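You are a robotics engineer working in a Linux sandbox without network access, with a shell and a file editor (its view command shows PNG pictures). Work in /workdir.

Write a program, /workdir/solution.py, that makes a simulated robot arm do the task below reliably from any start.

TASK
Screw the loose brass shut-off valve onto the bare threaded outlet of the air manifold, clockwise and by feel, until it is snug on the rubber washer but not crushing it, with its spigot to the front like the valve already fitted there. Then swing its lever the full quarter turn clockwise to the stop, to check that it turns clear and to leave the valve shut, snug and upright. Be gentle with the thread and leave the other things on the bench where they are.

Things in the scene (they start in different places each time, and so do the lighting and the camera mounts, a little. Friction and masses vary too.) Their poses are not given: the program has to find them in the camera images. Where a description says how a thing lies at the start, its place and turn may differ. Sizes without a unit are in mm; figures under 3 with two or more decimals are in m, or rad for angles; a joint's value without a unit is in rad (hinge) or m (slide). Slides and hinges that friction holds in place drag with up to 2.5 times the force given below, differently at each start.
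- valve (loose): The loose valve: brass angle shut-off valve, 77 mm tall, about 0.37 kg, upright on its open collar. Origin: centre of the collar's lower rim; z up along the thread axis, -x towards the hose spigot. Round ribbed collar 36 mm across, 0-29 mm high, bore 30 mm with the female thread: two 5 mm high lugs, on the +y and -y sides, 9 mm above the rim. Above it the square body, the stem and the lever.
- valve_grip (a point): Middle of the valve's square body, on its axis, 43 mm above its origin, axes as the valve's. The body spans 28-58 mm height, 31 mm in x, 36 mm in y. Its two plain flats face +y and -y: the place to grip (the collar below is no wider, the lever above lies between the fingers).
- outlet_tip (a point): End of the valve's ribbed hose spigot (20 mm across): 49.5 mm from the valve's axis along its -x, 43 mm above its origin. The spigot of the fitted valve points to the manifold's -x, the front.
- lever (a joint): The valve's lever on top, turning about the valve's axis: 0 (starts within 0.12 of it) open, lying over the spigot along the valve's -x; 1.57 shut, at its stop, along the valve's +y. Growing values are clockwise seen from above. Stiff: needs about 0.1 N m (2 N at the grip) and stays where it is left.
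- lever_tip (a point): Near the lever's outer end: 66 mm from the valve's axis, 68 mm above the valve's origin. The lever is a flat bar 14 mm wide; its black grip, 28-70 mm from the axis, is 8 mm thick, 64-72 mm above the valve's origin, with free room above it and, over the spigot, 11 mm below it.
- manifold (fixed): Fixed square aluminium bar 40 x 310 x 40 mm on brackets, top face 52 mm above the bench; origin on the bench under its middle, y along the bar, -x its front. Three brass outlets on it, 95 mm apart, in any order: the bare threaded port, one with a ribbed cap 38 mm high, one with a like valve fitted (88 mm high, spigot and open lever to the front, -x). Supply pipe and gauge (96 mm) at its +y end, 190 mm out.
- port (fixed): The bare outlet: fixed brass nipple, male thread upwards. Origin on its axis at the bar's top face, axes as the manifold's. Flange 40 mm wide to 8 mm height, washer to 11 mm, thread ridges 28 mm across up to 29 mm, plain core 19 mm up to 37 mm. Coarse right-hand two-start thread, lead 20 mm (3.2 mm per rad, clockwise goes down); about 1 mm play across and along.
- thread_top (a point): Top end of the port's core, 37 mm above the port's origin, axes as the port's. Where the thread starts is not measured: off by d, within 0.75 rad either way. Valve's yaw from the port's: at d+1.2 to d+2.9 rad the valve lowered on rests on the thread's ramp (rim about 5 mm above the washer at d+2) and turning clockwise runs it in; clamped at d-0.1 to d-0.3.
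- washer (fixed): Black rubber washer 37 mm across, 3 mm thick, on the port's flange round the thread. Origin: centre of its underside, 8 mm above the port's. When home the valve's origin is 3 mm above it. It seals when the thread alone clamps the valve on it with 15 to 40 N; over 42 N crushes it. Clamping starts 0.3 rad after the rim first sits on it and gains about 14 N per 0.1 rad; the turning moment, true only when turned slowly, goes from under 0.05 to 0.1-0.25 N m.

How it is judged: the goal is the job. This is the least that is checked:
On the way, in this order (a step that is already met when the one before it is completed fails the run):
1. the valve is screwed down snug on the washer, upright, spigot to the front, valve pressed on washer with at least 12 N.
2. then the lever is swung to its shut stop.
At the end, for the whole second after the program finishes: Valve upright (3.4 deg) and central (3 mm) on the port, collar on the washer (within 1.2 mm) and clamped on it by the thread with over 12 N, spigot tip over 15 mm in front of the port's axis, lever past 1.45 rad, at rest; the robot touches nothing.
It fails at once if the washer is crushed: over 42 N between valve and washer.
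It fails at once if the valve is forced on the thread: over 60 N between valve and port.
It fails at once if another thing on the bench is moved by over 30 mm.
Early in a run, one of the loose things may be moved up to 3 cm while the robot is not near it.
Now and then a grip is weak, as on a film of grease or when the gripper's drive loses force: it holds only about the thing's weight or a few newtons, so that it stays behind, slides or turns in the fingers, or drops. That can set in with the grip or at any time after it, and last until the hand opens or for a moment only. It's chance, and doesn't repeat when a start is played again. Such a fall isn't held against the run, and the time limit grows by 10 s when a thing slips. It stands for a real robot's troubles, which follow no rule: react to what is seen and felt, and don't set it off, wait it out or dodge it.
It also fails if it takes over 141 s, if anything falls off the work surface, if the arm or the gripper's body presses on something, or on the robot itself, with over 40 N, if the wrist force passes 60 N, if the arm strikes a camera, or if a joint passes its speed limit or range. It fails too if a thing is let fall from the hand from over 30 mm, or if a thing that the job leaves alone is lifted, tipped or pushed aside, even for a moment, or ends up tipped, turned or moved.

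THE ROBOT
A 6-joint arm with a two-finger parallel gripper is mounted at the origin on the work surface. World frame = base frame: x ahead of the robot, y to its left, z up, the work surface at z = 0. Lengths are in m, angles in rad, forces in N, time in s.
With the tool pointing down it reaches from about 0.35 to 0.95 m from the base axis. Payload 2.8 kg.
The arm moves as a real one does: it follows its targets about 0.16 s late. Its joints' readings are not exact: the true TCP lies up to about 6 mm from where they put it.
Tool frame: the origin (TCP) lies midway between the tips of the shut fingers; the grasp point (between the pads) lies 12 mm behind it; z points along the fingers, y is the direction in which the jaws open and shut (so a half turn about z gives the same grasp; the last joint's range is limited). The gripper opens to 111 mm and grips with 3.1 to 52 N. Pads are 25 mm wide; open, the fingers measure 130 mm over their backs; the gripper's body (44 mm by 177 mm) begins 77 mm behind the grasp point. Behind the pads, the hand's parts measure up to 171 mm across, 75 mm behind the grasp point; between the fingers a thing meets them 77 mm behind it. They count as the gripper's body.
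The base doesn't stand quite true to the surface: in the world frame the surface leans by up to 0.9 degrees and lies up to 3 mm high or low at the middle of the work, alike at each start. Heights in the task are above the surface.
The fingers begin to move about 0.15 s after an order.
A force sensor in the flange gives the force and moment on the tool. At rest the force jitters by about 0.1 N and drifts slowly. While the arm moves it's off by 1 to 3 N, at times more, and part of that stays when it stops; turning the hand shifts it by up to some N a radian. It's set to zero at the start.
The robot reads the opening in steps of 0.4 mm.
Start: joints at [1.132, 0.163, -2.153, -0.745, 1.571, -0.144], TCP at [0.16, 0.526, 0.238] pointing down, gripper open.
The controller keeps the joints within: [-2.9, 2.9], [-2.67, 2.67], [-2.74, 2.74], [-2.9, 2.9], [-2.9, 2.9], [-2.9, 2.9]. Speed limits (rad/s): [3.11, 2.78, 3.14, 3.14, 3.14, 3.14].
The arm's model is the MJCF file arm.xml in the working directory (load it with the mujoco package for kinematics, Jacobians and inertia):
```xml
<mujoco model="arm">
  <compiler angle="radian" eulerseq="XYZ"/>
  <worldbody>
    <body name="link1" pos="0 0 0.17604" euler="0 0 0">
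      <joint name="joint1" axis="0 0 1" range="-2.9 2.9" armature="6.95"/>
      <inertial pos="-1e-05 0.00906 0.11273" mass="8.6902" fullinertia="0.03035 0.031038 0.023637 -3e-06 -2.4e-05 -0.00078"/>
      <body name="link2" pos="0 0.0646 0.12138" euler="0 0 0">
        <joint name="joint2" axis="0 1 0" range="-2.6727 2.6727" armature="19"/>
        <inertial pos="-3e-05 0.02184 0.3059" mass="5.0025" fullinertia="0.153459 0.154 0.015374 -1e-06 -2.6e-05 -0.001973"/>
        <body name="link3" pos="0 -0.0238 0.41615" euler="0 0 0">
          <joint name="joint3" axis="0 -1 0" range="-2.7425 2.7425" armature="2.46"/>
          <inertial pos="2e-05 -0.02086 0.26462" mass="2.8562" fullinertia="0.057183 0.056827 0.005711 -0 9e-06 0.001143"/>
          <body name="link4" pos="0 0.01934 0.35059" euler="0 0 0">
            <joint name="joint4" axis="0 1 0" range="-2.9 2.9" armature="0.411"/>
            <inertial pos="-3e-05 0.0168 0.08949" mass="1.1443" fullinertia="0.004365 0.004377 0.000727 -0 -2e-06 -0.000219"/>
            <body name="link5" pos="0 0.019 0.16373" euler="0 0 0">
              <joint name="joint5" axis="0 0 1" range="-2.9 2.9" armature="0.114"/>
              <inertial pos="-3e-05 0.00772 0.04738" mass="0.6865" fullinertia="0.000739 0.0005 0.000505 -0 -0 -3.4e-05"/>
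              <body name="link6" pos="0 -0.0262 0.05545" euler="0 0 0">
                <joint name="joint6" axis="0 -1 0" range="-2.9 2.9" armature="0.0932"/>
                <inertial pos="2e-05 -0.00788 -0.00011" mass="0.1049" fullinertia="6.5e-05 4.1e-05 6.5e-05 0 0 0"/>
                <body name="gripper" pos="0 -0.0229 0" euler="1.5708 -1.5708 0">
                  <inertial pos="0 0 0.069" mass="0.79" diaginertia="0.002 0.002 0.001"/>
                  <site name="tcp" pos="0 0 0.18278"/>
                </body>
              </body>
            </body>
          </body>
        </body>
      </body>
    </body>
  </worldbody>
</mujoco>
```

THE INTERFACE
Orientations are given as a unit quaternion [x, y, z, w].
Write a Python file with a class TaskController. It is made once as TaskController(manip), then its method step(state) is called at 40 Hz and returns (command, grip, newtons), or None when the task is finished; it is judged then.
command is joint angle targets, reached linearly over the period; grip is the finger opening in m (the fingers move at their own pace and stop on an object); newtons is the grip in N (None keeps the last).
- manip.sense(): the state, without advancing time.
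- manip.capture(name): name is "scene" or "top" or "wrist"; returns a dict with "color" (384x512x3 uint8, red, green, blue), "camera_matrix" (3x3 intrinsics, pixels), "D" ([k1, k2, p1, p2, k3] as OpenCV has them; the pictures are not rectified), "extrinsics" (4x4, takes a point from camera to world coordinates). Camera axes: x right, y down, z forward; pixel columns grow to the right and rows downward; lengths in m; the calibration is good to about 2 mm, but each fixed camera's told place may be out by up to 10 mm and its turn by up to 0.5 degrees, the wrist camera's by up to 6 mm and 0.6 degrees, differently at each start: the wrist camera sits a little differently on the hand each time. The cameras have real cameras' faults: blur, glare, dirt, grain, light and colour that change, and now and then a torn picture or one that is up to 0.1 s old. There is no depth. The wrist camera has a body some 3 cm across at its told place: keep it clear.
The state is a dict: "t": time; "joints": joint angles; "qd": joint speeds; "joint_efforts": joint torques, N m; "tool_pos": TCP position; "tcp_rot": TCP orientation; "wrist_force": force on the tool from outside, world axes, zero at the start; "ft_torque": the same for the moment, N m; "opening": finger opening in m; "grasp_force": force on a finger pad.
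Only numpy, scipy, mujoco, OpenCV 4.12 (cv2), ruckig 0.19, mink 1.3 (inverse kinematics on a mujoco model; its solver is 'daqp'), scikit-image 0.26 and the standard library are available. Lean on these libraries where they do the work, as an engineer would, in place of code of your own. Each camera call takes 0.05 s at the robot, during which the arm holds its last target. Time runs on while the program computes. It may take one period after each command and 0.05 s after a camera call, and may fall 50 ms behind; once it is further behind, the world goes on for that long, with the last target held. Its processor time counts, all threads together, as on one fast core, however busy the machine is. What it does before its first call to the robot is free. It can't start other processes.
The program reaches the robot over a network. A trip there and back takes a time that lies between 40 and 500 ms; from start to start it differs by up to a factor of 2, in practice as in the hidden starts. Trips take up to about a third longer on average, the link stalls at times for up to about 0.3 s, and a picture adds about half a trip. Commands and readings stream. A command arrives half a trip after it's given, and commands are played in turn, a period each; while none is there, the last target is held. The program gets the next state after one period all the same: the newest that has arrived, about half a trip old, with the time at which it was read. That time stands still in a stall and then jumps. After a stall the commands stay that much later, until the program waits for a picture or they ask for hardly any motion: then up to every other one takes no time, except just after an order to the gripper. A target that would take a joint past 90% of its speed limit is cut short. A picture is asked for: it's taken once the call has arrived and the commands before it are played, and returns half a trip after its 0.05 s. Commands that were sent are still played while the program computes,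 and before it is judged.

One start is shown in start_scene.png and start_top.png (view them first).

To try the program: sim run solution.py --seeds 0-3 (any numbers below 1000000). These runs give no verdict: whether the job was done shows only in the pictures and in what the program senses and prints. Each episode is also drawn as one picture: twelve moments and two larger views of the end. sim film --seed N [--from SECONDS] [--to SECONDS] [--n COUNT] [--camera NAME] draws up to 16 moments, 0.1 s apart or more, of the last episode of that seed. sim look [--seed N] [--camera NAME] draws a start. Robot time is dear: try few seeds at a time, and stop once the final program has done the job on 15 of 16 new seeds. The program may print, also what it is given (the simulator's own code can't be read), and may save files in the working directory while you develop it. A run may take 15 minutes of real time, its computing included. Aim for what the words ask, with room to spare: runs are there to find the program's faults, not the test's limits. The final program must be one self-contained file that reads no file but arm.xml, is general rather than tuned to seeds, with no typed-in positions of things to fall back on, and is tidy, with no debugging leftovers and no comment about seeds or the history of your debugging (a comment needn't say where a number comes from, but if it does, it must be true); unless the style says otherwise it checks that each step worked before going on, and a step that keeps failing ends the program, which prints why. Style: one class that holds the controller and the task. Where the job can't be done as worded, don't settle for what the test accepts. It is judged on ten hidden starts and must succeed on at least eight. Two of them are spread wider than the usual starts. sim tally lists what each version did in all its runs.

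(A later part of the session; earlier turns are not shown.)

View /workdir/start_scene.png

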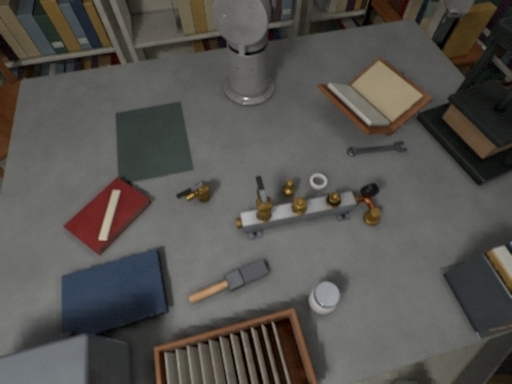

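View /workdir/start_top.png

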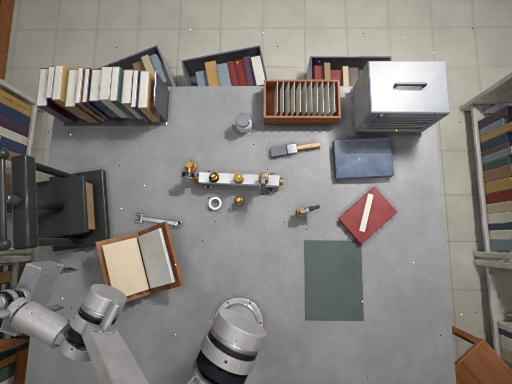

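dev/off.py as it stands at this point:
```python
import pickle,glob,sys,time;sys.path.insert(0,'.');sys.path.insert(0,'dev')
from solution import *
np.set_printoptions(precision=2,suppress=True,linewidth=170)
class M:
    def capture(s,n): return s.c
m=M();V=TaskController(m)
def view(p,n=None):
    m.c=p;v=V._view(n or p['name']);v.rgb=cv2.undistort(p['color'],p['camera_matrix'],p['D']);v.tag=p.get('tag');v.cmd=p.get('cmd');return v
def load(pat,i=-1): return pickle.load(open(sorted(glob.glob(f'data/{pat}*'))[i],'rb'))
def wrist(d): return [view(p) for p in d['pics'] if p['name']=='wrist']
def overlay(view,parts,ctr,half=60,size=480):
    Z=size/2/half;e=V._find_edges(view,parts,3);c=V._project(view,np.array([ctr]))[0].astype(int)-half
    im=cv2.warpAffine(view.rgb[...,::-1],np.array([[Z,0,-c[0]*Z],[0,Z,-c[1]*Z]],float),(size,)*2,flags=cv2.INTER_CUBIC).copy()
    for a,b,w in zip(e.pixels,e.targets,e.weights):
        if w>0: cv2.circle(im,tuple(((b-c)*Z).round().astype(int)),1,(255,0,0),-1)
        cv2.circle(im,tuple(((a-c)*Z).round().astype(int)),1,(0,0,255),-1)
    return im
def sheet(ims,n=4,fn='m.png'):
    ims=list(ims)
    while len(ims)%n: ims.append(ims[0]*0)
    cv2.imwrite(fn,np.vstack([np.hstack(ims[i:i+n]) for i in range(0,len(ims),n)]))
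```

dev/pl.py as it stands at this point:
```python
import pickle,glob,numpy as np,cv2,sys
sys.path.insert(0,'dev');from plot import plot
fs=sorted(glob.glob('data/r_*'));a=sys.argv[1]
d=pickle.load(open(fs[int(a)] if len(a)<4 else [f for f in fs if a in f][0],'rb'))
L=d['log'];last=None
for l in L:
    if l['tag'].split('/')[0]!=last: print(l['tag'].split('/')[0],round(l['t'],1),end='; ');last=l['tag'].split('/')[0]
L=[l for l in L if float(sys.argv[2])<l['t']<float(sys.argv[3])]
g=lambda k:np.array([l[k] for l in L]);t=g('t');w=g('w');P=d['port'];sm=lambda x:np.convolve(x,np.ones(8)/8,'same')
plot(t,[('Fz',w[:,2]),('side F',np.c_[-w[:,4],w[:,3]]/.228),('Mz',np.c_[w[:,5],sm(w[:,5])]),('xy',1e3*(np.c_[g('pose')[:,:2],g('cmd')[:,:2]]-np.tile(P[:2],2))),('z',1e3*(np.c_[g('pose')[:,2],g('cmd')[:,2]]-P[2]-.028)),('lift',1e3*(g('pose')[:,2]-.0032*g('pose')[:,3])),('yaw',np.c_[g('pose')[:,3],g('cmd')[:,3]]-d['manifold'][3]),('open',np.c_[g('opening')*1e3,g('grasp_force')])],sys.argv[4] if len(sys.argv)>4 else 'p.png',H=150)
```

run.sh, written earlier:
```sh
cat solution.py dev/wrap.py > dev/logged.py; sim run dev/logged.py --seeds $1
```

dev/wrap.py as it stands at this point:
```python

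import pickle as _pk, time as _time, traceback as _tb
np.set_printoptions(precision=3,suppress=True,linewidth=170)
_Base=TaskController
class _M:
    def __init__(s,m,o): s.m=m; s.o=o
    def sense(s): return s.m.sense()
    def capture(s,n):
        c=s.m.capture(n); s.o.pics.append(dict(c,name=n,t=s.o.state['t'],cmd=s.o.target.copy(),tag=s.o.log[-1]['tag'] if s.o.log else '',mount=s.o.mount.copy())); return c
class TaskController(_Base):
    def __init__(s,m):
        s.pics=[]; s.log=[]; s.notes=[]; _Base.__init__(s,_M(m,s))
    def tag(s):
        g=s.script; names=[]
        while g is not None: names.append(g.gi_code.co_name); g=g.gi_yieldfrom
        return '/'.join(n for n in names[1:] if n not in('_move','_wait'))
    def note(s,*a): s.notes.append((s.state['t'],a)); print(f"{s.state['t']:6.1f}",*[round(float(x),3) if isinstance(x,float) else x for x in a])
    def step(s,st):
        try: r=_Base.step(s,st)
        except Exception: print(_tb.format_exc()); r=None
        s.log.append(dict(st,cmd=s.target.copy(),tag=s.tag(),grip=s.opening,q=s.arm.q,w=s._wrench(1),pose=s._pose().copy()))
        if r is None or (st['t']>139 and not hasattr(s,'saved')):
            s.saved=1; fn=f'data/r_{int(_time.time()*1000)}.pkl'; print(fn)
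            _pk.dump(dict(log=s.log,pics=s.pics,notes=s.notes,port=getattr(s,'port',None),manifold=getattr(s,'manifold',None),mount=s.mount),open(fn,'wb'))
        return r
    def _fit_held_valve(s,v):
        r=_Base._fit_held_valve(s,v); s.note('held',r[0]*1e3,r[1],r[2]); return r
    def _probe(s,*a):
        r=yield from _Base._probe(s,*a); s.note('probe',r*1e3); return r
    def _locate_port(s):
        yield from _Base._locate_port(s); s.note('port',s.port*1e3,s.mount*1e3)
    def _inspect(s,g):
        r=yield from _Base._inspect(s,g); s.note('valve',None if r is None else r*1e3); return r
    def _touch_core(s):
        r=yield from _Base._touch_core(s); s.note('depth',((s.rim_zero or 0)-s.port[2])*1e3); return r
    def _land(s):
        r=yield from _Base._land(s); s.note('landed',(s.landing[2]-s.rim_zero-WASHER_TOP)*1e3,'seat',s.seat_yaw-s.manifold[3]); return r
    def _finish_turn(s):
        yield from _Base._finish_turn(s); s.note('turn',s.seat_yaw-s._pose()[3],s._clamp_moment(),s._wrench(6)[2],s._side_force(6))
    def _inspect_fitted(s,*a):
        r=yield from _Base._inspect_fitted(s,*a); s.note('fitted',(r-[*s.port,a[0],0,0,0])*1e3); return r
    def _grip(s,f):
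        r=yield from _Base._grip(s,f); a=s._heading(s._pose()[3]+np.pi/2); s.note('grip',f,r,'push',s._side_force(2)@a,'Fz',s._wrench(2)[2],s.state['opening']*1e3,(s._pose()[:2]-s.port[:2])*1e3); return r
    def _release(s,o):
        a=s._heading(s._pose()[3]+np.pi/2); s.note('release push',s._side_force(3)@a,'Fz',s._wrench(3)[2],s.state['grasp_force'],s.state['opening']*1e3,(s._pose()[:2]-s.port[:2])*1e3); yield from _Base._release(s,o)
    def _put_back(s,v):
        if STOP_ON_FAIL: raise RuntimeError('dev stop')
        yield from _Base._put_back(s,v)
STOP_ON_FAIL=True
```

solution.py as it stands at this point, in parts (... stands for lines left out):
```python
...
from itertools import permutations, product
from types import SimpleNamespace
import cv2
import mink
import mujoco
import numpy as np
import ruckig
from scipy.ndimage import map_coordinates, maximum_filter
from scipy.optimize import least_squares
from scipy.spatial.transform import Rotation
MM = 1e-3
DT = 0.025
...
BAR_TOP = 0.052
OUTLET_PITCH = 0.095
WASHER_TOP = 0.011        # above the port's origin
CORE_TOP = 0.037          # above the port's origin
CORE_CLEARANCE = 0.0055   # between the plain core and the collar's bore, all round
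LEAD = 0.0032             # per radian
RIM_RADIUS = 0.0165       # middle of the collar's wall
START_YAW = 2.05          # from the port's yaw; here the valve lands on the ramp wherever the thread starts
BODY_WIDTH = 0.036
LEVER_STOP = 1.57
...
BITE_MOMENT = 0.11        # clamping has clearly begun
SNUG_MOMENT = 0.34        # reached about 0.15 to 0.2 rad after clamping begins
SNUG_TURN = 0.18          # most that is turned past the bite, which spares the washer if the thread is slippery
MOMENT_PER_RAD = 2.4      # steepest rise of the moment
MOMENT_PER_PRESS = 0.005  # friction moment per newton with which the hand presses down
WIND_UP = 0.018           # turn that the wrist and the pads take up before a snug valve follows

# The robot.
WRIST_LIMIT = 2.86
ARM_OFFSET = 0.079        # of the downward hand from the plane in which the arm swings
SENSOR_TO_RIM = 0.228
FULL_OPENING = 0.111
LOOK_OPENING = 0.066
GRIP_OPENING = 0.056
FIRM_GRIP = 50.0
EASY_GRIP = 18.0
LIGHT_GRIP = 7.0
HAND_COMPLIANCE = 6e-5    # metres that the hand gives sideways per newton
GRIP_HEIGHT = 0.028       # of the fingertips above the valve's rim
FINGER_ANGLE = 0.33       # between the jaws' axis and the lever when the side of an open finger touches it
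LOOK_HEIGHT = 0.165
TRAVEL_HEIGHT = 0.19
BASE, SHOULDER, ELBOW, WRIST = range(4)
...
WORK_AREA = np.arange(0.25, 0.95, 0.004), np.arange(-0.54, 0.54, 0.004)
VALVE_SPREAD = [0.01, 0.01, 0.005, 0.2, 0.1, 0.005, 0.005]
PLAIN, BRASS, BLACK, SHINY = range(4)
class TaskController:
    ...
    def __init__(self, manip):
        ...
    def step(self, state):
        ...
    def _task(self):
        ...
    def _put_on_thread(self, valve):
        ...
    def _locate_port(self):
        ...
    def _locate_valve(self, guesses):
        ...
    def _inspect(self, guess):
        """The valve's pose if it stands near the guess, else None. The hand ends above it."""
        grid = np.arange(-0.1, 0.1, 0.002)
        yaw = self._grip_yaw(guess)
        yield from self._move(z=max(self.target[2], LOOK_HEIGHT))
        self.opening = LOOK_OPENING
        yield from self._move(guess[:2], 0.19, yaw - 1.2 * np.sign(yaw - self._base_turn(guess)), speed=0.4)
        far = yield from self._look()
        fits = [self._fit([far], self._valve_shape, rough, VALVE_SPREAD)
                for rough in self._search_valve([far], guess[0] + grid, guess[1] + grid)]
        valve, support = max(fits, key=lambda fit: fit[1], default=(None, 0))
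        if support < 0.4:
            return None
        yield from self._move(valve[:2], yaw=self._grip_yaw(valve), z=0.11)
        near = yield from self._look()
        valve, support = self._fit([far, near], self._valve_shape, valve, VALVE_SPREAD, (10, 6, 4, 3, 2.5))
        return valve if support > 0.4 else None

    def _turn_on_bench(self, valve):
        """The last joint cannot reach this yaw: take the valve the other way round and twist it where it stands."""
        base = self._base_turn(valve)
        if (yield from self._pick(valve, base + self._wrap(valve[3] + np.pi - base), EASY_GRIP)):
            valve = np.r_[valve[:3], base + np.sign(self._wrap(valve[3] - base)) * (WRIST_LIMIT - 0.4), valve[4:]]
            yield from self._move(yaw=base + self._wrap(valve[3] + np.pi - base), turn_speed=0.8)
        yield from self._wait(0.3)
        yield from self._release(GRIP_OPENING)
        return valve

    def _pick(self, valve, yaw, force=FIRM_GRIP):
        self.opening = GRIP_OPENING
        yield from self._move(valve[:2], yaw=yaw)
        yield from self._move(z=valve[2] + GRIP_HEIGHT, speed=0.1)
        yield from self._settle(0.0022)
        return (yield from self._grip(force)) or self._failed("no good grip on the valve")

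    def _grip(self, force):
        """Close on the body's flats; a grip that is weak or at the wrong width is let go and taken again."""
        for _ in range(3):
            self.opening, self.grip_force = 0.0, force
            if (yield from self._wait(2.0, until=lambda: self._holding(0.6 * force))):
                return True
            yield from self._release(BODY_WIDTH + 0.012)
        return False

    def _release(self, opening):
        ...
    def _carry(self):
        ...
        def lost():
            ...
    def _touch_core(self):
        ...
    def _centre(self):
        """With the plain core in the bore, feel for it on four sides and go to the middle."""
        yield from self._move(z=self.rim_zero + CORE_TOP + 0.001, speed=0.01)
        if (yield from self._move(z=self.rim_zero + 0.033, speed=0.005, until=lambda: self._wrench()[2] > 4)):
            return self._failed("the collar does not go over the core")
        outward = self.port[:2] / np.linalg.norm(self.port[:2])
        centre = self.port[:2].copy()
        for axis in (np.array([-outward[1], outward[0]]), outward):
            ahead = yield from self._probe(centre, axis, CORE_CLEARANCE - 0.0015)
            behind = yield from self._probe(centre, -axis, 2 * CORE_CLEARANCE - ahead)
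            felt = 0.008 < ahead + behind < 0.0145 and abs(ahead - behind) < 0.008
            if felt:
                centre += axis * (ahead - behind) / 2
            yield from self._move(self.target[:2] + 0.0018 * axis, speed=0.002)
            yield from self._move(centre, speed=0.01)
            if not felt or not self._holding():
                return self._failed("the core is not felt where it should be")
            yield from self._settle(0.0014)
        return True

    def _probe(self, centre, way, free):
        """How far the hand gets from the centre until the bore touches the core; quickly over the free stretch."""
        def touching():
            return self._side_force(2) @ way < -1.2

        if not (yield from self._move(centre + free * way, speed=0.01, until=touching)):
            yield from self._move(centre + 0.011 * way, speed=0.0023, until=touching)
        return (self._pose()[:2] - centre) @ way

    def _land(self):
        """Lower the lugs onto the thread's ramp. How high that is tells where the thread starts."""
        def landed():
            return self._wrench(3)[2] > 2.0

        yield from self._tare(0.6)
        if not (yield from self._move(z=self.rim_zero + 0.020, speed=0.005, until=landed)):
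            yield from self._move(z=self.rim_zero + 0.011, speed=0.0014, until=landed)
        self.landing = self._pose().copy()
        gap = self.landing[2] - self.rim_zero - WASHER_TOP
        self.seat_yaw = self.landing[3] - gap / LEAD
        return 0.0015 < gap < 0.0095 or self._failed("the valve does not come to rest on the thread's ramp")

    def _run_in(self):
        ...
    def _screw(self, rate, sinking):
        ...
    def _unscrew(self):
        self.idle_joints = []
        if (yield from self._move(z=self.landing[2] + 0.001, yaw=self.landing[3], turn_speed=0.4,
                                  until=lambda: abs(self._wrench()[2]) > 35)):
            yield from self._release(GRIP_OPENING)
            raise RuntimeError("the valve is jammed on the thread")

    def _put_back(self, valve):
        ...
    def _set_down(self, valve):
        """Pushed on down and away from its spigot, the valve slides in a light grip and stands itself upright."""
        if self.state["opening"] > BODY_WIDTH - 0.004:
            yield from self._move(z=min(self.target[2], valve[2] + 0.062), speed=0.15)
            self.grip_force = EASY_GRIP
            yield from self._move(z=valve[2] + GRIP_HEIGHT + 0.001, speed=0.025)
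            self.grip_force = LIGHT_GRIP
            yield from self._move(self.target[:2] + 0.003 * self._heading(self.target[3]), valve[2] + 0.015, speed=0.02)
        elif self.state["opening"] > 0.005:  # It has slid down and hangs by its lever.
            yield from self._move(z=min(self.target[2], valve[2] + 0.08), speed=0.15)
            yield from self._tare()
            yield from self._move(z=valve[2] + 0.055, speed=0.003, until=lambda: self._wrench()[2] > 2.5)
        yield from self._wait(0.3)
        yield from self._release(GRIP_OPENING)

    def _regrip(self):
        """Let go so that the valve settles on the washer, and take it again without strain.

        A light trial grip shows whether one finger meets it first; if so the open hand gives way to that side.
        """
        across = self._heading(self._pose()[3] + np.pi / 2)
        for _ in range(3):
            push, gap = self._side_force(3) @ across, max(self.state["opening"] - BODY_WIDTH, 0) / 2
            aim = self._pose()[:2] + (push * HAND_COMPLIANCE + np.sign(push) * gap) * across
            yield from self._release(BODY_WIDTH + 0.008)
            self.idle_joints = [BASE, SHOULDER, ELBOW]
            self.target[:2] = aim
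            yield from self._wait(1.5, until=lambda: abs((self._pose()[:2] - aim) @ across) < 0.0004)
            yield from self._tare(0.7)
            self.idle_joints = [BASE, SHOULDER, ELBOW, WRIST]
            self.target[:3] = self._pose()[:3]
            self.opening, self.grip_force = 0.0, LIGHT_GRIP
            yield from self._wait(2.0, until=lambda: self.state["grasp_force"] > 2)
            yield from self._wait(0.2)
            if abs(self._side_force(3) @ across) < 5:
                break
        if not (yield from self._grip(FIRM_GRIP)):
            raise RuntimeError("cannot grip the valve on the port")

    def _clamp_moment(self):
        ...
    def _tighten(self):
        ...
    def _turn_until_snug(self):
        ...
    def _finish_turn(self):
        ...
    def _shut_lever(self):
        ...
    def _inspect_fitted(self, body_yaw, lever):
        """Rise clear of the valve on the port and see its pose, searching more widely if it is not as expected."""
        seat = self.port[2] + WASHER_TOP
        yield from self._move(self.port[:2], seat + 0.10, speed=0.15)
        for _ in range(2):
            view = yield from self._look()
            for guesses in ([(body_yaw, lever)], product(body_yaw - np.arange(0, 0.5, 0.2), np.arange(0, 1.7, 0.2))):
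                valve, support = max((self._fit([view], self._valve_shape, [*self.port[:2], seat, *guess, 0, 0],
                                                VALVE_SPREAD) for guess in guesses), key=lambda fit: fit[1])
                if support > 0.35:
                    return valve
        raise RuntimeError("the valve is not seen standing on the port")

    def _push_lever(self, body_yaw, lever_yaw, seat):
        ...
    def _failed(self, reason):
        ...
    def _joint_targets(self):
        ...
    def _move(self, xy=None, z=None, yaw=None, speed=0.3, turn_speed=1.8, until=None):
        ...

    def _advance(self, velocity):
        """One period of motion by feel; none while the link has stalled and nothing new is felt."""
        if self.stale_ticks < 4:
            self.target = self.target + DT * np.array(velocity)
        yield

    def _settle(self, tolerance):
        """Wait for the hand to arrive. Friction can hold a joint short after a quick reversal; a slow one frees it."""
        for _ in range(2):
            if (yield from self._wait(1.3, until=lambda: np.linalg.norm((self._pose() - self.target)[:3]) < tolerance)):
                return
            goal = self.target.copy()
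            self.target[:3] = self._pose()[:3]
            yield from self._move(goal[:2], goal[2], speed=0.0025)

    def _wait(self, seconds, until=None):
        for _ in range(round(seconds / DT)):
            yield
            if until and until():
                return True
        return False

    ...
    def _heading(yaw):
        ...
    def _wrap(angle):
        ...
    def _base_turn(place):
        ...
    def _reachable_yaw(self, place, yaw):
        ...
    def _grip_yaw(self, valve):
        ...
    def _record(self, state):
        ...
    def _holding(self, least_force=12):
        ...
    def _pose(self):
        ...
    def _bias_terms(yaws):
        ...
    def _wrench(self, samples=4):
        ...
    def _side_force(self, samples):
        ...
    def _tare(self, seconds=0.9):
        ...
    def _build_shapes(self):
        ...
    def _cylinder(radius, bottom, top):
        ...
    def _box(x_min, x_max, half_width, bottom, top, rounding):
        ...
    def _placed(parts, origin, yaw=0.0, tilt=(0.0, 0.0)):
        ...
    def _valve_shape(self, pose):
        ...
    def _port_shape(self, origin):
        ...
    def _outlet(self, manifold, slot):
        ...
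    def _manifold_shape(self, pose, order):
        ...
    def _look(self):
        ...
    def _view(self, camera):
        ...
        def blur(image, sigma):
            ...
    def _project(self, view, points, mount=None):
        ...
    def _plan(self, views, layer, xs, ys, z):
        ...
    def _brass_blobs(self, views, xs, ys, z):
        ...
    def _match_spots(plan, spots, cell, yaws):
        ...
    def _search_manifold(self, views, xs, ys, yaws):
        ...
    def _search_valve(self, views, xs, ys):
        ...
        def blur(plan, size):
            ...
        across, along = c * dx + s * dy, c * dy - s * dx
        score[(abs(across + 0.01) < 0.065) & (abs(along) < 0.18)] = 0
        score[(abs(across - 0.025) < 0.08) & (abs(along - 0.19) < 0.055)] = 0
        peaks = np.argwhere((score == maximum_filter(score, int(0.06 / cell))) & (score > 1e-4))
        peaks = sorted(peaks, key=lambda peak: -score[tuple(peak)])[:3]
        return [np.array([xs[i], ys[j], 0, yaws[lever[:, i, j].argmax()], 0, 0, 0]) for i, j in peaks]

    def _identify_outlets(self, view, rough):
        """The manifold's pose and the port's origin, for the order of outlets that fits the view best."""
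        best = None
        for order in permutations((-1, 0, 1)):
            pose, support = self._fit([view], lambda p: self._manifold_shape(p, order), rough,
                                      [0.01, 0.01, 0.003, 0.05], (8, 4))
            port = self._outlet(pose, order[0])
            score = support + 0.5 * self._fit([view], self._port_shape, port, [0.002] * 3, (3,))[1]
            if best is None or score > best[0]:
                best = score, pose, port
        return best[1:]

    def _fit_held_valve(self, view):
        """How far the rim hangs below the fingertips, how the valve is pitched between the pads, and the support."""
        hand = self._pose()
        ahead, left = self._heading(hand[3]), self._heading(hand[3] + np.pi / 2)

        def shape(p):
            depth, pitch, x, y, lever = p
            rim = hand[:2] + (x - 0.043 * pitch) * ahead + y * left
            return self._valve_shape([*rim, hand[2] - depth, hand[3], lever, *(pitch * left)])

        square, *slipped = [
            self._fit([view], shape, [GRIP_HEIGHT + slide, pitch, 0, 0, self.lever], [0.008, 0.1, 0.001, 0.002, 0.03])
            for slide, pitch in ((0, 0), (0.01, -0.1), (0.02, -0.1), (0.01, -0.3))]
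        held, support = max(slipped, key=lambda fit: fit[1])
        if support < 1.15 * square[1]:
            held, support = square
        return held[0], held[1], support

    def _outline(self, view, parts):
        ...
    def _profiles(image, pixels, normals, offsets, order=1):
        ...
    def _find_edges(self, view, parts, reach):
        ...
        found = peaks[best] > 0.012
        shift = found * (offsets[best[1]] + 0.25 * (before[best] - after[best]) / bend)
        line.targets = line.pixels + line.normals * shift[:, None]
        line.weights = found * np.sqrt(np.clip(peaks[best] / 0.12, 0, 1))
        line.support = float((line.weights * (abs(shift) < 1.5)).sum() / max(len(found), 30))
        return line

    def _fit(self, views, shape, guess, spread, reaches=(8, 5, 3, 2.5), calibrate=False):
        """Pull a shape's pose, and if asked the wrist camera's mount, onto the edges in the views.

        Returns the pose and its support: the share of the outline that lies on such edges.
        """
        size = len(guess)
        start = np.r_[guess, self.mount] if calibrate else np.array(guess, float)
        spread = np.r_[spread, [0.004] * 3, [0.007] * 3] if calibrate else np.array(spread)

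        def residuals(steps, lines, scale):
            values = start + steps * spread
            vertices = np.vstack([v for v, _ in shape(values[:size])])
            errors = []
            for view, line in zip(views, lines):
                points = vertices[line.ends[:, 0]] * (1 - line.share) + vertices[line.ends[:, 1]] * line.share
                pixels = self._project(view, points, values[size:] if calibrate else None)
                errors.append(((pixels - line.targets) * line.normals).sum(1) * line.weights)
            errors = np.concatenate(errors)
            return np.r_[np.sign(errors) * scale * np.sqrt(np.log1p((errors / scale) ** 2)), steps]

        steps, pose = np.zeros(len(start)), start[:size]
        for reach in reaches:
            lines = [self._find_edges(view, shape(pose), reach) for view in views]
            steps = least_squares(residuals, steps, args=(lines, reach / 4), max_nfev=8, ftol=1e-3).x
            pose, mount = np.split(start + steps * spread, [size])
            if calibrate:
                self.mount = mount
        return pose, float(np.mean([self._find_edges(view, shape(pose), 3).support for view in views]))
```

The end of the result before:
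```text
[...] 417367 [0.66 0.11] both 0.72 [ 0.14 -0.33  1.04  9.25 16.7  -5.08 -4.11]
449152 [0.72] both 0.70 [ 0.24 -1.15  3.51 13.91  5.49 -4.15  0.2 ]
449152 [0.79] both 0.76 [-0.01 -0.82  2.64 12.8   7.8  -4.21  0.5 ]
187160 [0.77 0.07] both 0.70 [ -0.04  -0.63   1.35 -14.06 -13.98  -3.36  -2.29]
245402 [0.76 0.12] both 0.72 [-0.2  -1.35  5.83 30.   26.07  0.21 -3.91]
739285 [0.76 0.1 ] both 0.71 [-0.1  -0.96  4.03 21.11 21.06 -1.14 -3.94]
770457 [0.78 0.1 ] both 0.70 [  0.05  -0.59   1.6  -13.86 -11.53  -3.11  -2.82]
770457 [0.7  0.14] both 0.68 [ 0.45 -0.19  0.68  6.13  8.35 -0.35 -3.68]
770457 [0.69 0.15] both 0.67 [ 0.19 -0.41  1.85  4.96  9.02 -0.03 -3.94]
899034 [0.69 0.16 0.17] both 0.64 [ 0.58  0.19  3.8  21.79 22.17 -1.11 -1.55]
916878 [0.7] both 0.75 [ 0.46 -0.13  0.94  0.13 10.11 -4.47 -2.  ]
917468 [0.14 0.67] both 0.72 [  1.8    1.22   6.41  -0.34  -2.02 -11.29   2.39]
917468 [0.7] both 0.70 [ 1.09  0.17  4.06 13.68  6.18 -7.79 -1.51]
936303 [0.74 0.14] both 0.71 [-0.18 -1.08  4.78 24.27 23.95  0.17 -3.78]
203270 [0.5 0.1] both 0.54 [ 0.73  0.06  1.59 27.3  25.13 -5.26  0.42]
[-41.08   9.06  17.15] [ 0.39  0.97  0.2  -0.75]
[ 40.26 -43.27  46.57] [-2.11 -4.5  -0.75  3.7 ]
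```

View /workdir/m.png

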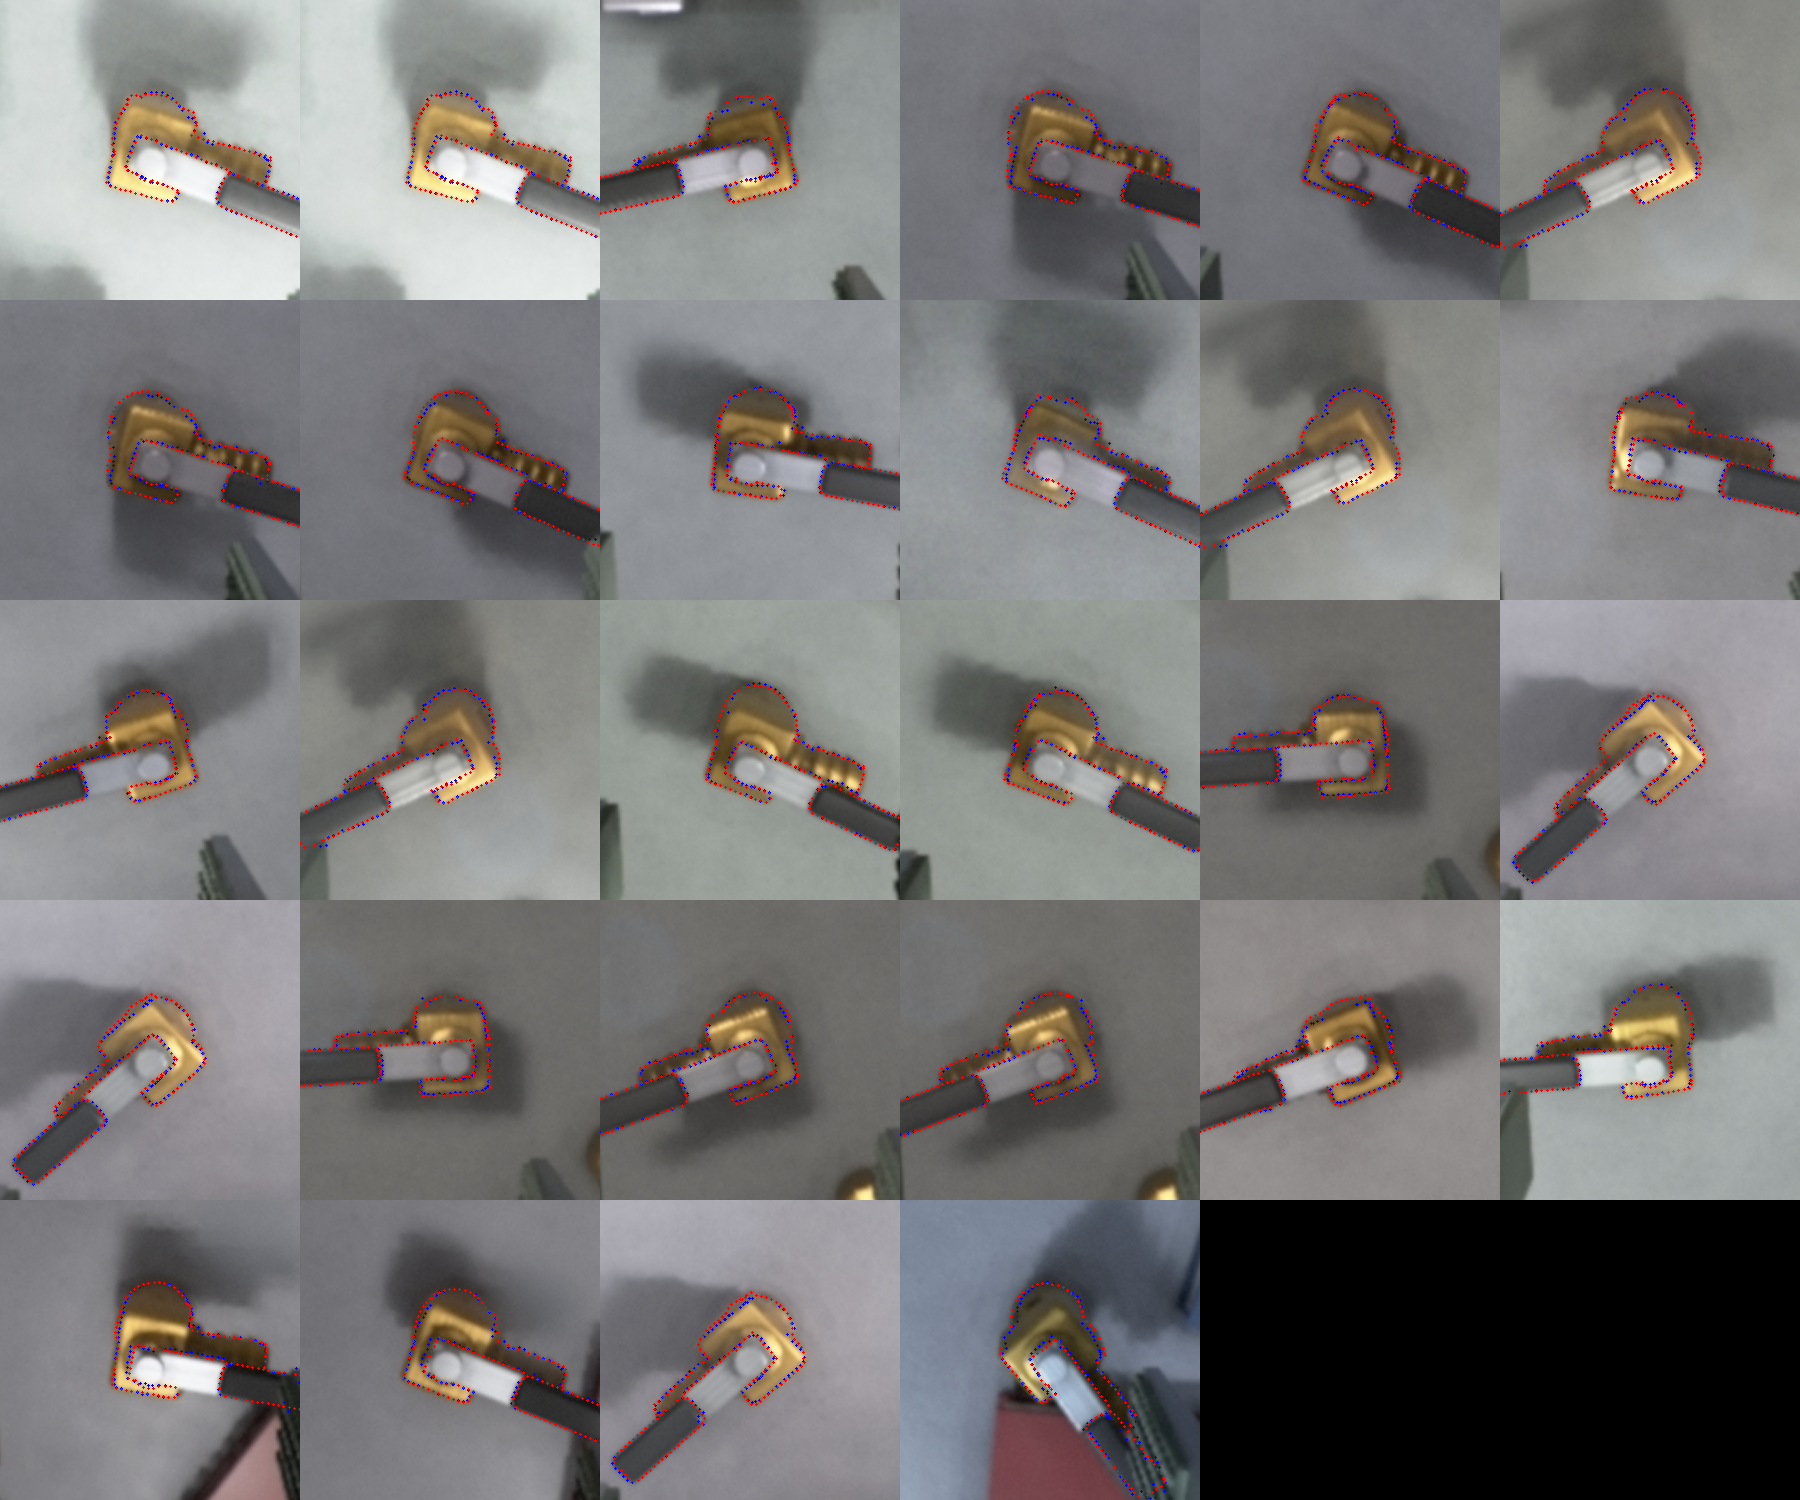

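```bash
cd /workdir && cat > dev/t11.py <<'E'
from off import *
o=[]
for f in sorted(glob.glob('data/r_*'))[-22:]:
    d=pickle.load(open(f,'rb'));L=[l for l in d['log'] if '_pick' in l['tag'] and l['pose'][2]<.075]
    o.append(max(abs((l['pose'][:2]-l['cmd'][:2])@V._heading(l['cmd'][3]+np.pi/2)) for l in L)*1e3)
print(np.array(o))
V.manifold=d['manifold'];V.mount=d['mount'];g=np.arange(-.1,.1,.002)
for p in [p for p in d['pics'] if '_inspect/' in p['tag']]:
    v=view(p)
    for r in V._search_valve([v],p['cmd'][0]+g,p['cmd'][1]+g):
        t=time.time();f=V._fit([v],V._valve_shape,r,VALVE_SPREAD);print(r[[0,1,3]]*1e3,f[0][[0,1,3]]*1e3,'%.2f'%f[1],'%.3f s'%(time.time()-t))
    for off in (0,.004,.008):
        print(off,np.array([V._fit([v],V._valve_shape,[.495+off,-.4034,0,1.07+a,0,0,0],VALVE_SPREAD)[1] for a in np.arange(-.6,.61,.15)]))
E
python dev/t11.py
```

```text
[1.03 1.01 1.26 1.07 2.51 0.59 1.72 1.75 2.75 2.1  1.94 2.8  3.53 0.24 3.17 3.4  3.84 1.28 4.24 1.75 3.31 2.82]
[ 502.  -408.   785.4] [ 494.54 -403.44 1047.44] 0.50 0.024 s
[  414.    -328.   -3010.69] [  417.2   -335.05 -2857.02] 0.10 0.025 s
0 [0.24 0.26 0.42 0.49 0.53 0.38 0.3  0.25 0.29]
0.004 [0.23 0.27 0.45 0.51 0.48 0.33 0.25 0.3  0.26]
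0.008 [0.22 0.26 0.51 0.51 0.41 0.28 0.25 0.26 0.23]
[ 508.54 -399.44 -130.9 ] [ 509.24 -402.76 -194.15] 0.17 0.024 s
[  416.54  -415.44 -2748.89] [  419.7   -419.41 -2661.03] 0.17 0.026 s
[  522.54  -503.44 -1570.8 ] [  523.72  -502.8  -1445.89] 0.33 0.026 s
0 [0.23 0.21 0.37 0.65 0.66 0.39 0.33 0.22 0.24]
0.004 [0.23 0.22 0.65 0.65 0.4  0.35 0.26 0.3  0.21]
0.008 [0.22 0.23 0.43 0.39 0.16 0.26 0.25 0.27 0.17]
```

```bash
cd /workdir && python - <<'E'
s=open('solution.py').read()
def rep(a,b):
    global s
    assert s.count(a)==1,(s.count(a),a)
    s=s.replace(a,b)
def between(a,b,new):
    global s
    i=s.index(a);j=s.index(b,i);s=s[:i]+new+s[j:]
rep('GRIP_OPENING = 0.056','GRIP_OPENING = 0.052\nLOOSE_OPENING = 0.044')
rep('self._release(BODY_WIDTH + 0.008)','self._release(LOOSE_OPENING)')
rep('self._release(BODY_WIDTH + 0.012)','self._release(LOOSE_OPENING)')
s=s.replace('self._release(GRIP_OPENING)','self._release(LOOSE_OPENING)')
rep('valve[2] + 0.015, speed=0.02)','valve[2] + 0.019, speed=0.02)')
rep('self.target[:2] + 0.003 * self._heading','self.target[:2] + 0.002 * self._heading')
between('''        grid = np.arange(-0.1, 0.1, 0.002)
        yaw''','''        yield from self._move(z=max(self.target[2], LOOK_HEIGHT))''','''        yaw = self._grip_yaw(guess)
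''')
between('''        fits = [self._fit([far]''','''        if support < 0.4:''','''        valve, support = self._find_valve(far, guess)
''')
rep('''    def _identify_outlets(''','''    def _find_valve(self, view, guess):
        """The valve's pose near the guess, and its support, from one wrist view."""
        grid = np.arange(-0.1, 0.1, 0.002)
        xs, ys = guess[0] + grid, guess[1] + grid
        valve, support = self._best_fit(view, self._valve_shape, [guess, *self._search_valve([view], xs, ys)],
                                        VALVE_SPREAD)
        if support > 0.5:
            return valve, support
        # The black grip may not stand out from a dark ground: try every yaw at the nearest brass.
        nearness = np.exp(-0.5 * (grid / 0.05) ** 2)
        blobs = self._brass_blobs([view], xs, ys, 0.045) * np.outer(nearness, nearness)
        i, j = np.unravel_index(blobs.argmax(), blobs.shape)
        turned = [[xs[i], ys[j], 0, yaw, 0, 0, 0] for yaw in np.arange(-np.pi, np.pi, 0.2)]
        return self._best_fit(view, self._valve_shape, [valve, *turned], VALVE_SPREAD)

    def _identify_outlets(''')
between('''        square, *slipped = [''','''        return held[0]''','''        spread = [0.008, 0.1, 0.001, 0.002, 0.03]
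        square, *slipped = ([GRIP_HEIGHT + slide, pitch, 0, 0, self.lever]
                            for slide, pitch in ((0, 0), (0.01, -0.1), (0.02, -0.1), (0.01, -0.3)))
        held, support = self._fit([view], shape, square, spread)
        rival = self._best_fit(view, shape, slipped, spread)
        if rival[1] > 1.15 * support:
            held, support = rival
''')
between('''                valve, support = max((self._fit([view], self._valve_shape, [*self.port''','''                if support > 0.35''','''                poses = [[*self.port[:2], seat, *guess, 0, 0] for guess in guesses]
                valve, support = self._best_fit(view, self._valve_shape, poses, VALVE_SPREAD)
''')
rep('''    def _fit(self, views, shape''','''    def _best_fit(self, view, shape, guesses, spread):
        return max((self._fit([view], shape, guess, spread) for guess in guesses), key=lambda fit: fit[1])

    def _fit(self, views, shape''')
between('    def _settle(','    def _wait(','''    def _arrived(self, tolerance):
        return np.linalg.norm((self._pose() - self.target)[:3]) < tolerance

''')
rep('''        yield from self._settle(0.0022)
''','''        yield from self._wait(2.0, until=lambda: self._arrived(0.0022))
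''')
between('''            yield from self._move(self.target[:2] + 0.0018 * axis''','''    def _probe''','''            freed = yield from self._back_off(centre, axis)
            if not (felt and freed and self._holding()):
                return self._failed("the core is not felt where it should be")
        return True

''')
rep('''    def _land(self):''','''    def _back_off(self, centre, way):
        """Leave the core and go to the centre.

        In contact the drives push only in proportion to their error. If that does not overcome a joint's friction,
        the target is taken past the centre until the hand comes free.
        """
        def free():
            return self._side_force(3) @ way < 1.2

        yield from self._move(centre, speed=0.01)
        if not (yield from self._wait(1.3, until=free)):
            if not (yield from self._move(centre + 0.005 * way, speed=0.003, until=free)):
                yield from self._wait(1.0, until=free)
            yield from self._move(centre, speed=0.02)
            yield from self._wait(0.8)
        return (yield from self._wait(3.0, until=lambda: self._arrived(0.0014)))

    def _land(self):''')
open('solution.py','w').write(s)
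E
awk 'length>120{print FILENAME": "FNR": "length}' solution.py; cat > dev/t12.py <<'E'
from off import *
d=pickle.load(open(sorted(glob.glob('data/r_*'))[-1],'rb'));V.manifold=d['manifold'];V.mount=d['mount']
for p in [p for p in d['pics'] if '_inspect/' in p['tag']]:
    t=time.time();r=V._find_valve(view(p),np.array([.505,-.41,0,-2,0,0,0]));print(r[0]*1e3,r[1],time.time()-t)
E
python dev/t12.py; sed -i 's/^STOP_ON_FAIL=True/STOP_ON_FAIL=False/' dev/wrap.py; sh run.sh 107,102
```

```text
[ 494.54 -403.48    1.88 1048.03   29.92   -2.4     0.2 ] 0.5012819512056358 0.15634918212890625
[ 495.17 -403.49    2.78 1074.17  101.45   -3.08   -1.23] 0.6516558643068056 1.232771396636963
seed 107: ran (89.7 s, 0.92 s of it while the program computed)
  peaks (forces smoothed over 0.04 s; joint_speed as a share of its limit): {'wrist_N': 8.86, 'joint_speed': 0.57}
  printed:
      13.3 port [664.975 201.945  51.145] [-2.07  -0.946  0.359 -4.792  4.995  3.879]
      19.1 valve [ 495.098 -403.529    2.848 1071.164   51.883   -6.316    0.046]
      22.4 grip 50.0 True push 0.121 Fz 0.486 35.89 [-170.105 -605.357]
      27.5 held 24.93 0.029 0.389
      36.5 depth 22.661
      39.9 probe 5.2
      42.4 probe 6.611
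      48.8 probe 5.57
      51.4 probe 6.442
      60.3 landed 3.882 seat 0.837
      65.6 release push 1.341 Fz 2.345 49.828 35.89 [-0.776  0.068]
      68.5 grip 50.0 True push 1.487 Fz 1.597 35.89 [-0.726  0.102]
      72.9 turn 0.288 0.328 0.278 [-3.118 -2.642]
    Snug at 72.9 s: 0.33 N m, 0.29 rad past the seat and 0.12 rad past the bite
      72.9 release push -0.217 Fz 0.301 49.891 35.89 [-0.79   0.004]
      75.7 fitted [ -0.984  -0.118   6.747   0.697 102.619  -0.718  -1.473]
      88.1 fitted [  -1.489    0.387    4.552   48.447 1602.428    2.865    0.71 ]
    Shut at 88.1 s: lever at 1.60 rad, spigot 0.60 rad from the front
    data/r_1799222436275.pkl
seed 102: ran (103.37 s, 1.09 s of it while the program computed)
  peaks (forces smoothed over 0.04 s; joint_speed as a share of its limit): {'wrist_N': 16.86, 'joint_speed': 0.57}
  printed:
      12.0 port [657.306 264.223  46.225] [ 2.748  1.742  1.04  -0.129 -8.557 -3.879]
      18.4 valve [ 517.743 -124.889   -2.986 2757.737    8.707   -4.085   -2.752]
      22.9 grip 18.0 True push -0.52 Fz -0.721 35.89 [-140.097 -389.245]
      24.5 release push -0.027 Fz -3.828 17.978 35.89 [-139.708 -389.402]
      30.9 valve [  517.913  -124.674    -3.15  -2836.616    17.668    -3.941    -7.637]
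      33.5 grip 50.0 True push 1.213 Fz -0.298 35.89 [-139.743 -388.501]
      39.0 held 42.069 0.048 0.399
      52.3 depth 25.949
      56.0 probe 6.578
      58.6 probe 6.155
      62.2 probe 7.11
      64.9 probe 5.711
      72.9 landed 5.011 seat 0.485
      79.2 release push 0.197 Fz -9.176 49.723 35.89 [ 0.187 -0.618]
      81.5 grip 50.0 True push 2.263 Fz 5.043 35.89 [ 0.577 -0.47 ]
      87.3 turn 0.378 0.337 5.571 [-7.558  0.956]
    Snug at 87.3 s: 0.34 N m, 0.38 rad past the seat and 0.14 rad past the bite
      87.3 release push 1.043 Fz 5.665 49.948 35.89 [ 0.501 -0.762]
      89.6 fitted [-0.783 -0.646  9.102 17.449 29.206 -4.295  0.554]
     101.8 fitted [  -0.613   -0.705    7.807    5.063 1564.391   -1.713    0.382]
    Shut at 101.8 s: lever at 1.56 rad, spigot 0.11 rad from the front
    data/r_1799222459975.pkl
seed 102 drawn, picture: /workdir/pics/film_79_102.png
seed 107 drawn, picture: /workdir/pics/film_79_107.png
2 run
```

```bash
cd /workdir && python dev/pl.py 1799222436275 37 62 p1.png; python dev/pl.py 1799222436275 66 89 p2.png
```

View /workdir/p1.png

View /workdir/p2.png

```text
 0.0; _locate_port 2.2; _locate_valve 12.6; _put_on_thread 18.4; _tighten 65.6; _shut_lever 72.9;  87.3;  0.0; _locate_port 2.2; _locate_valve 12.6; _put_on_thread 18.4; _tighten 65.6; _shut_lever 72.9;  87.3;
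```

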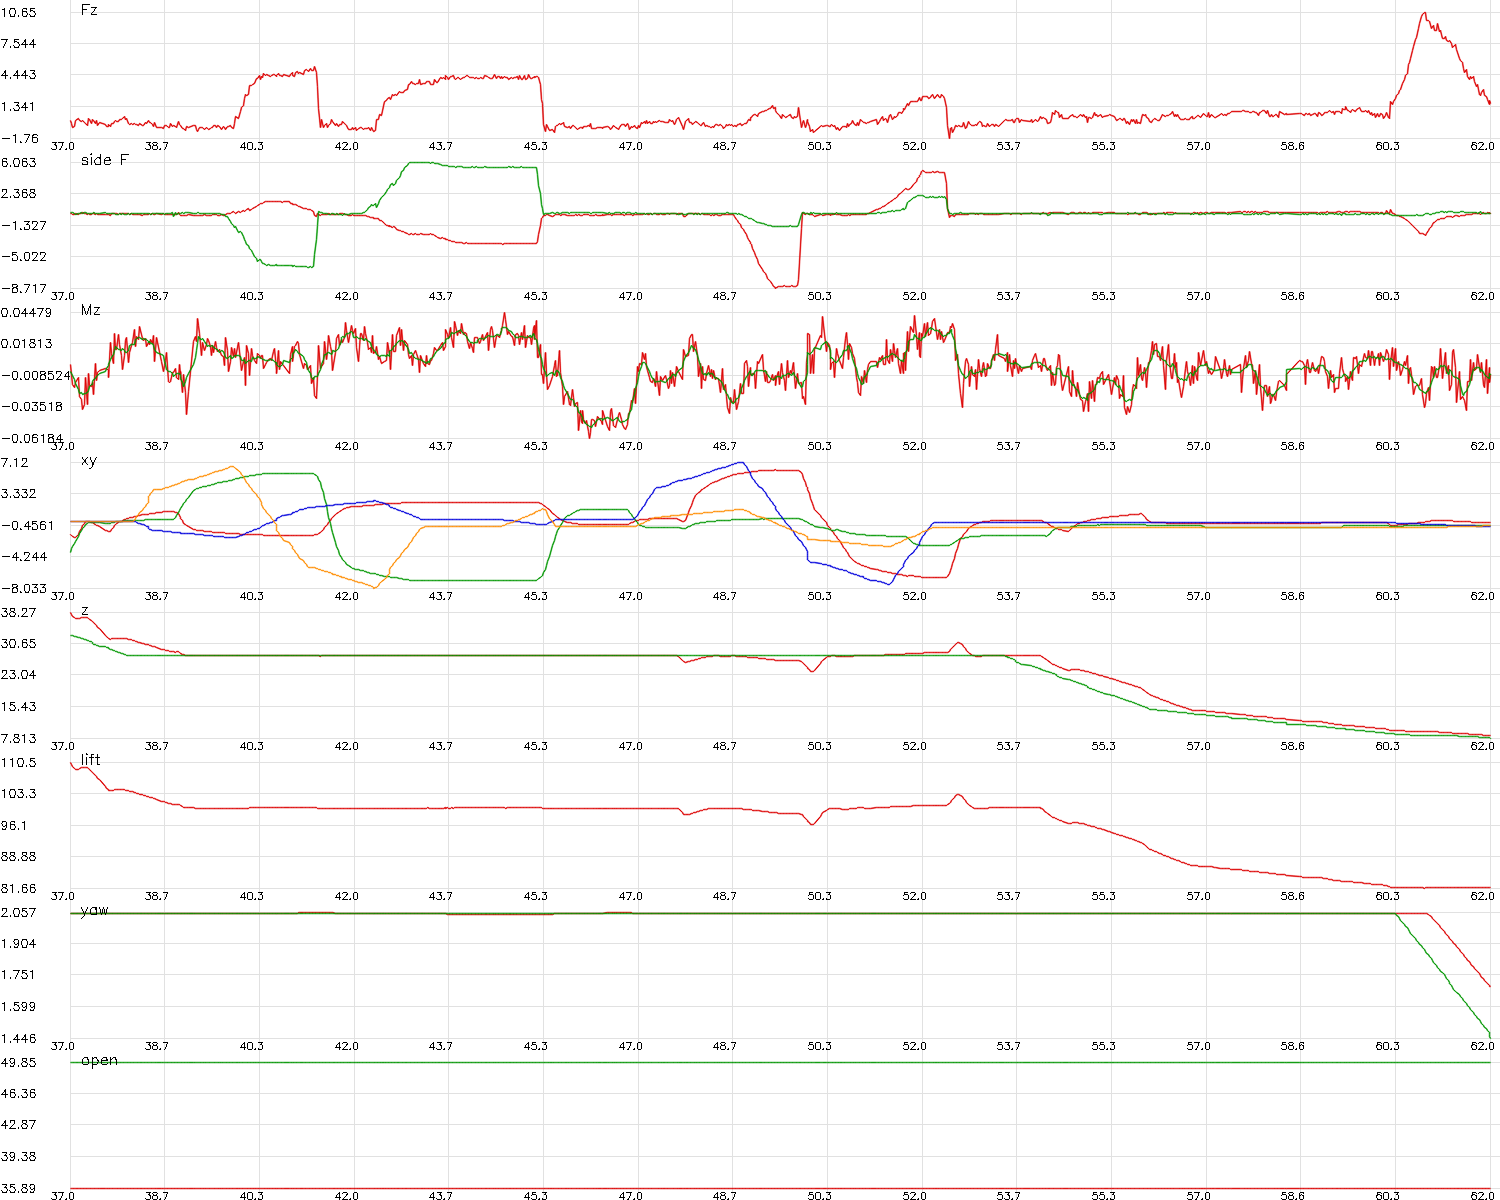

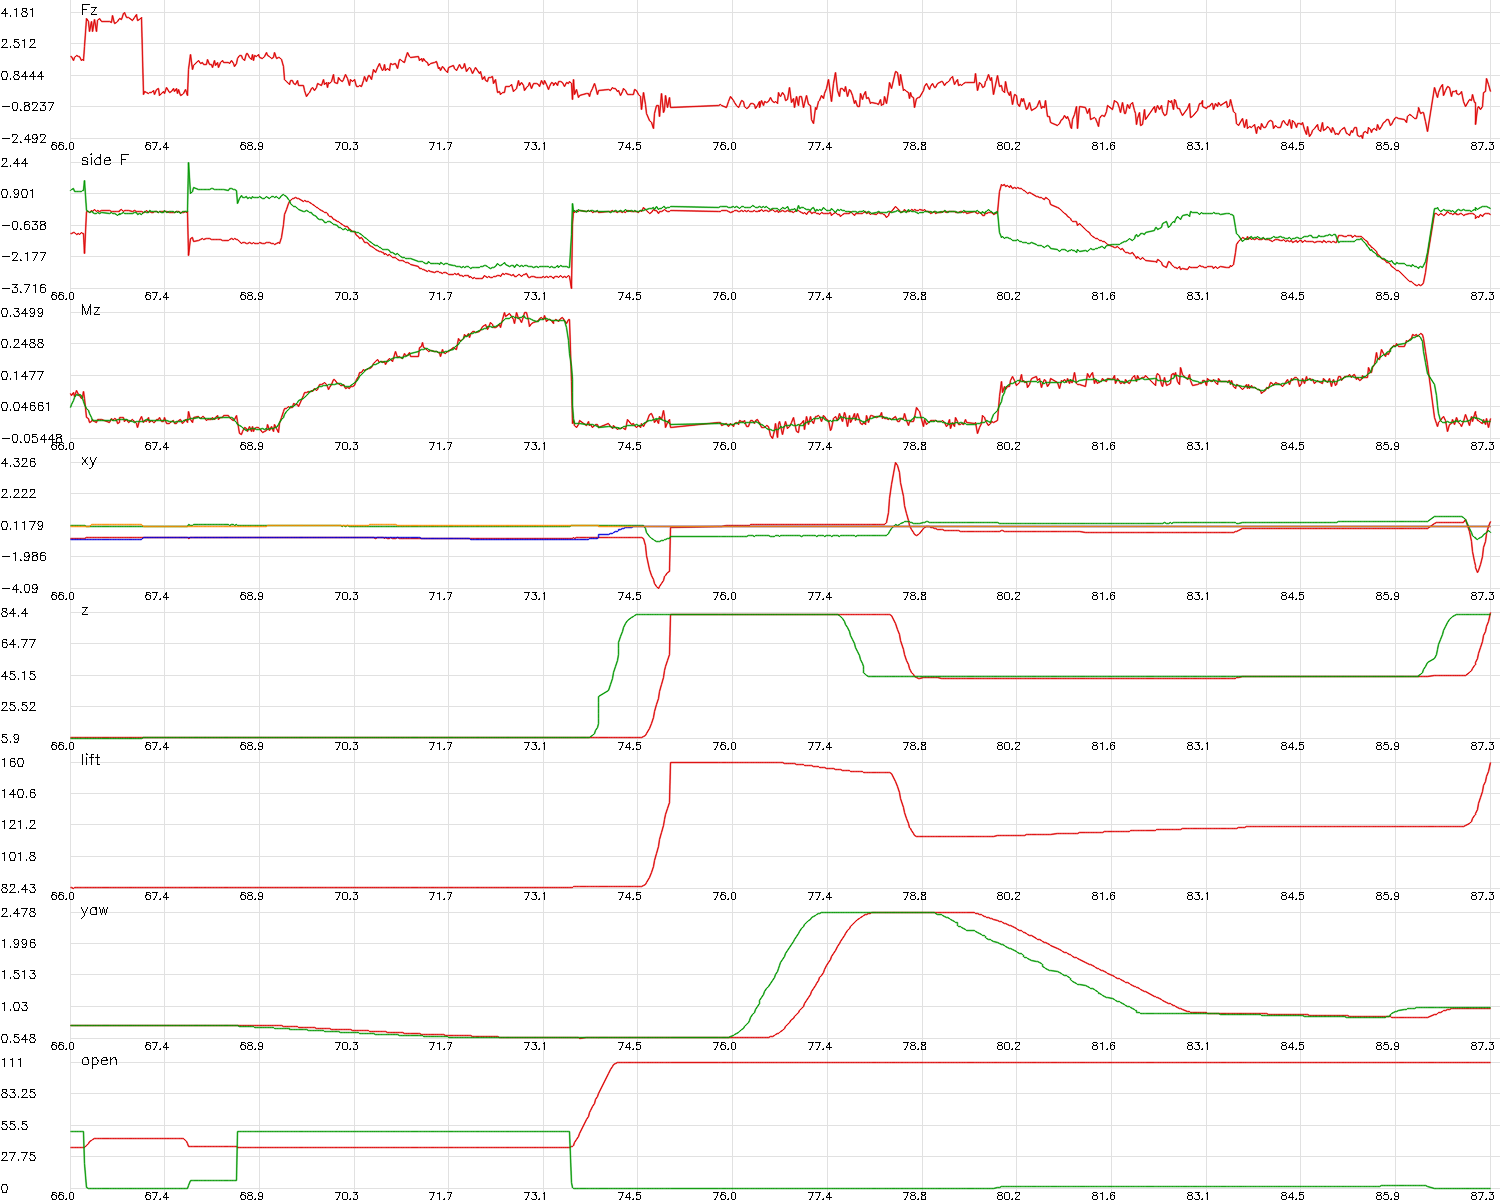

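```bash
cd /workdir && sim run solution.py --seeds 111-114 | grep -v drawn
```

```text
seed 111: ran (87.28 s, 0.76 s of it while the program computed)
  peaks (forces smoothed over 0.04 s; joint_speed as a share of its limit): {'wrist_N': 8.8, 'joint_speed': 0.57}
  printed:
    Snug at 70.3 s: 0.36 N m, 0.24 rad past the seat and 0.11 rad past the bite
    Shut at 85.7 s: lever at 1.57 rad, spigot -0.05 rad from the front
seed 112: ran (92.48 s, 0.8 s of it while the program computed)
  peaks (forces smoothed over 0.04 s; joint_speed as a share of its limit): {'wrist_N': 15.1, 'joint_speed': 0.57}
  printed:
    Snug at 75.3 s: 0.34 N m, 0.37 rad past the seat and 0.12 rad past the bite
    Shut at 90.9 s: lever at 1.55 rad, spigot -0.54 rad from the front
seed 113: ran (88.06 s, 0.73 s of it while the program computed)
  peaks (forces smoothed over 0.04 s; joint_speed as a share of its limit): {'wrist_N': 17.22, 'joint_speed': 0.57}
  printed:
    Snug at 71.6 s: 0.35 N m, 0.45 rad past the seat and 0.08 rad past the bite
    Shut at 86.6 s: lever at 1.57 rad, spigot -0.54 rad from the front
seed 114: ran (84.33 s, 0.76 s of it while the program computed)
  peaks (forces smoothed over 0.04 s; joint_speed as a share of its limit): {'wrist_N': 14.98, 'joint_speed': 0.58}
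  printed:
    Snug at 68.0 s: 0.33 N m, 0.41 rad past the seat and 0.14 rad past the bite
    Shut at 82.9 s: lever at 1.55 rad, spigot -0.22 rad from the front
4 run
```

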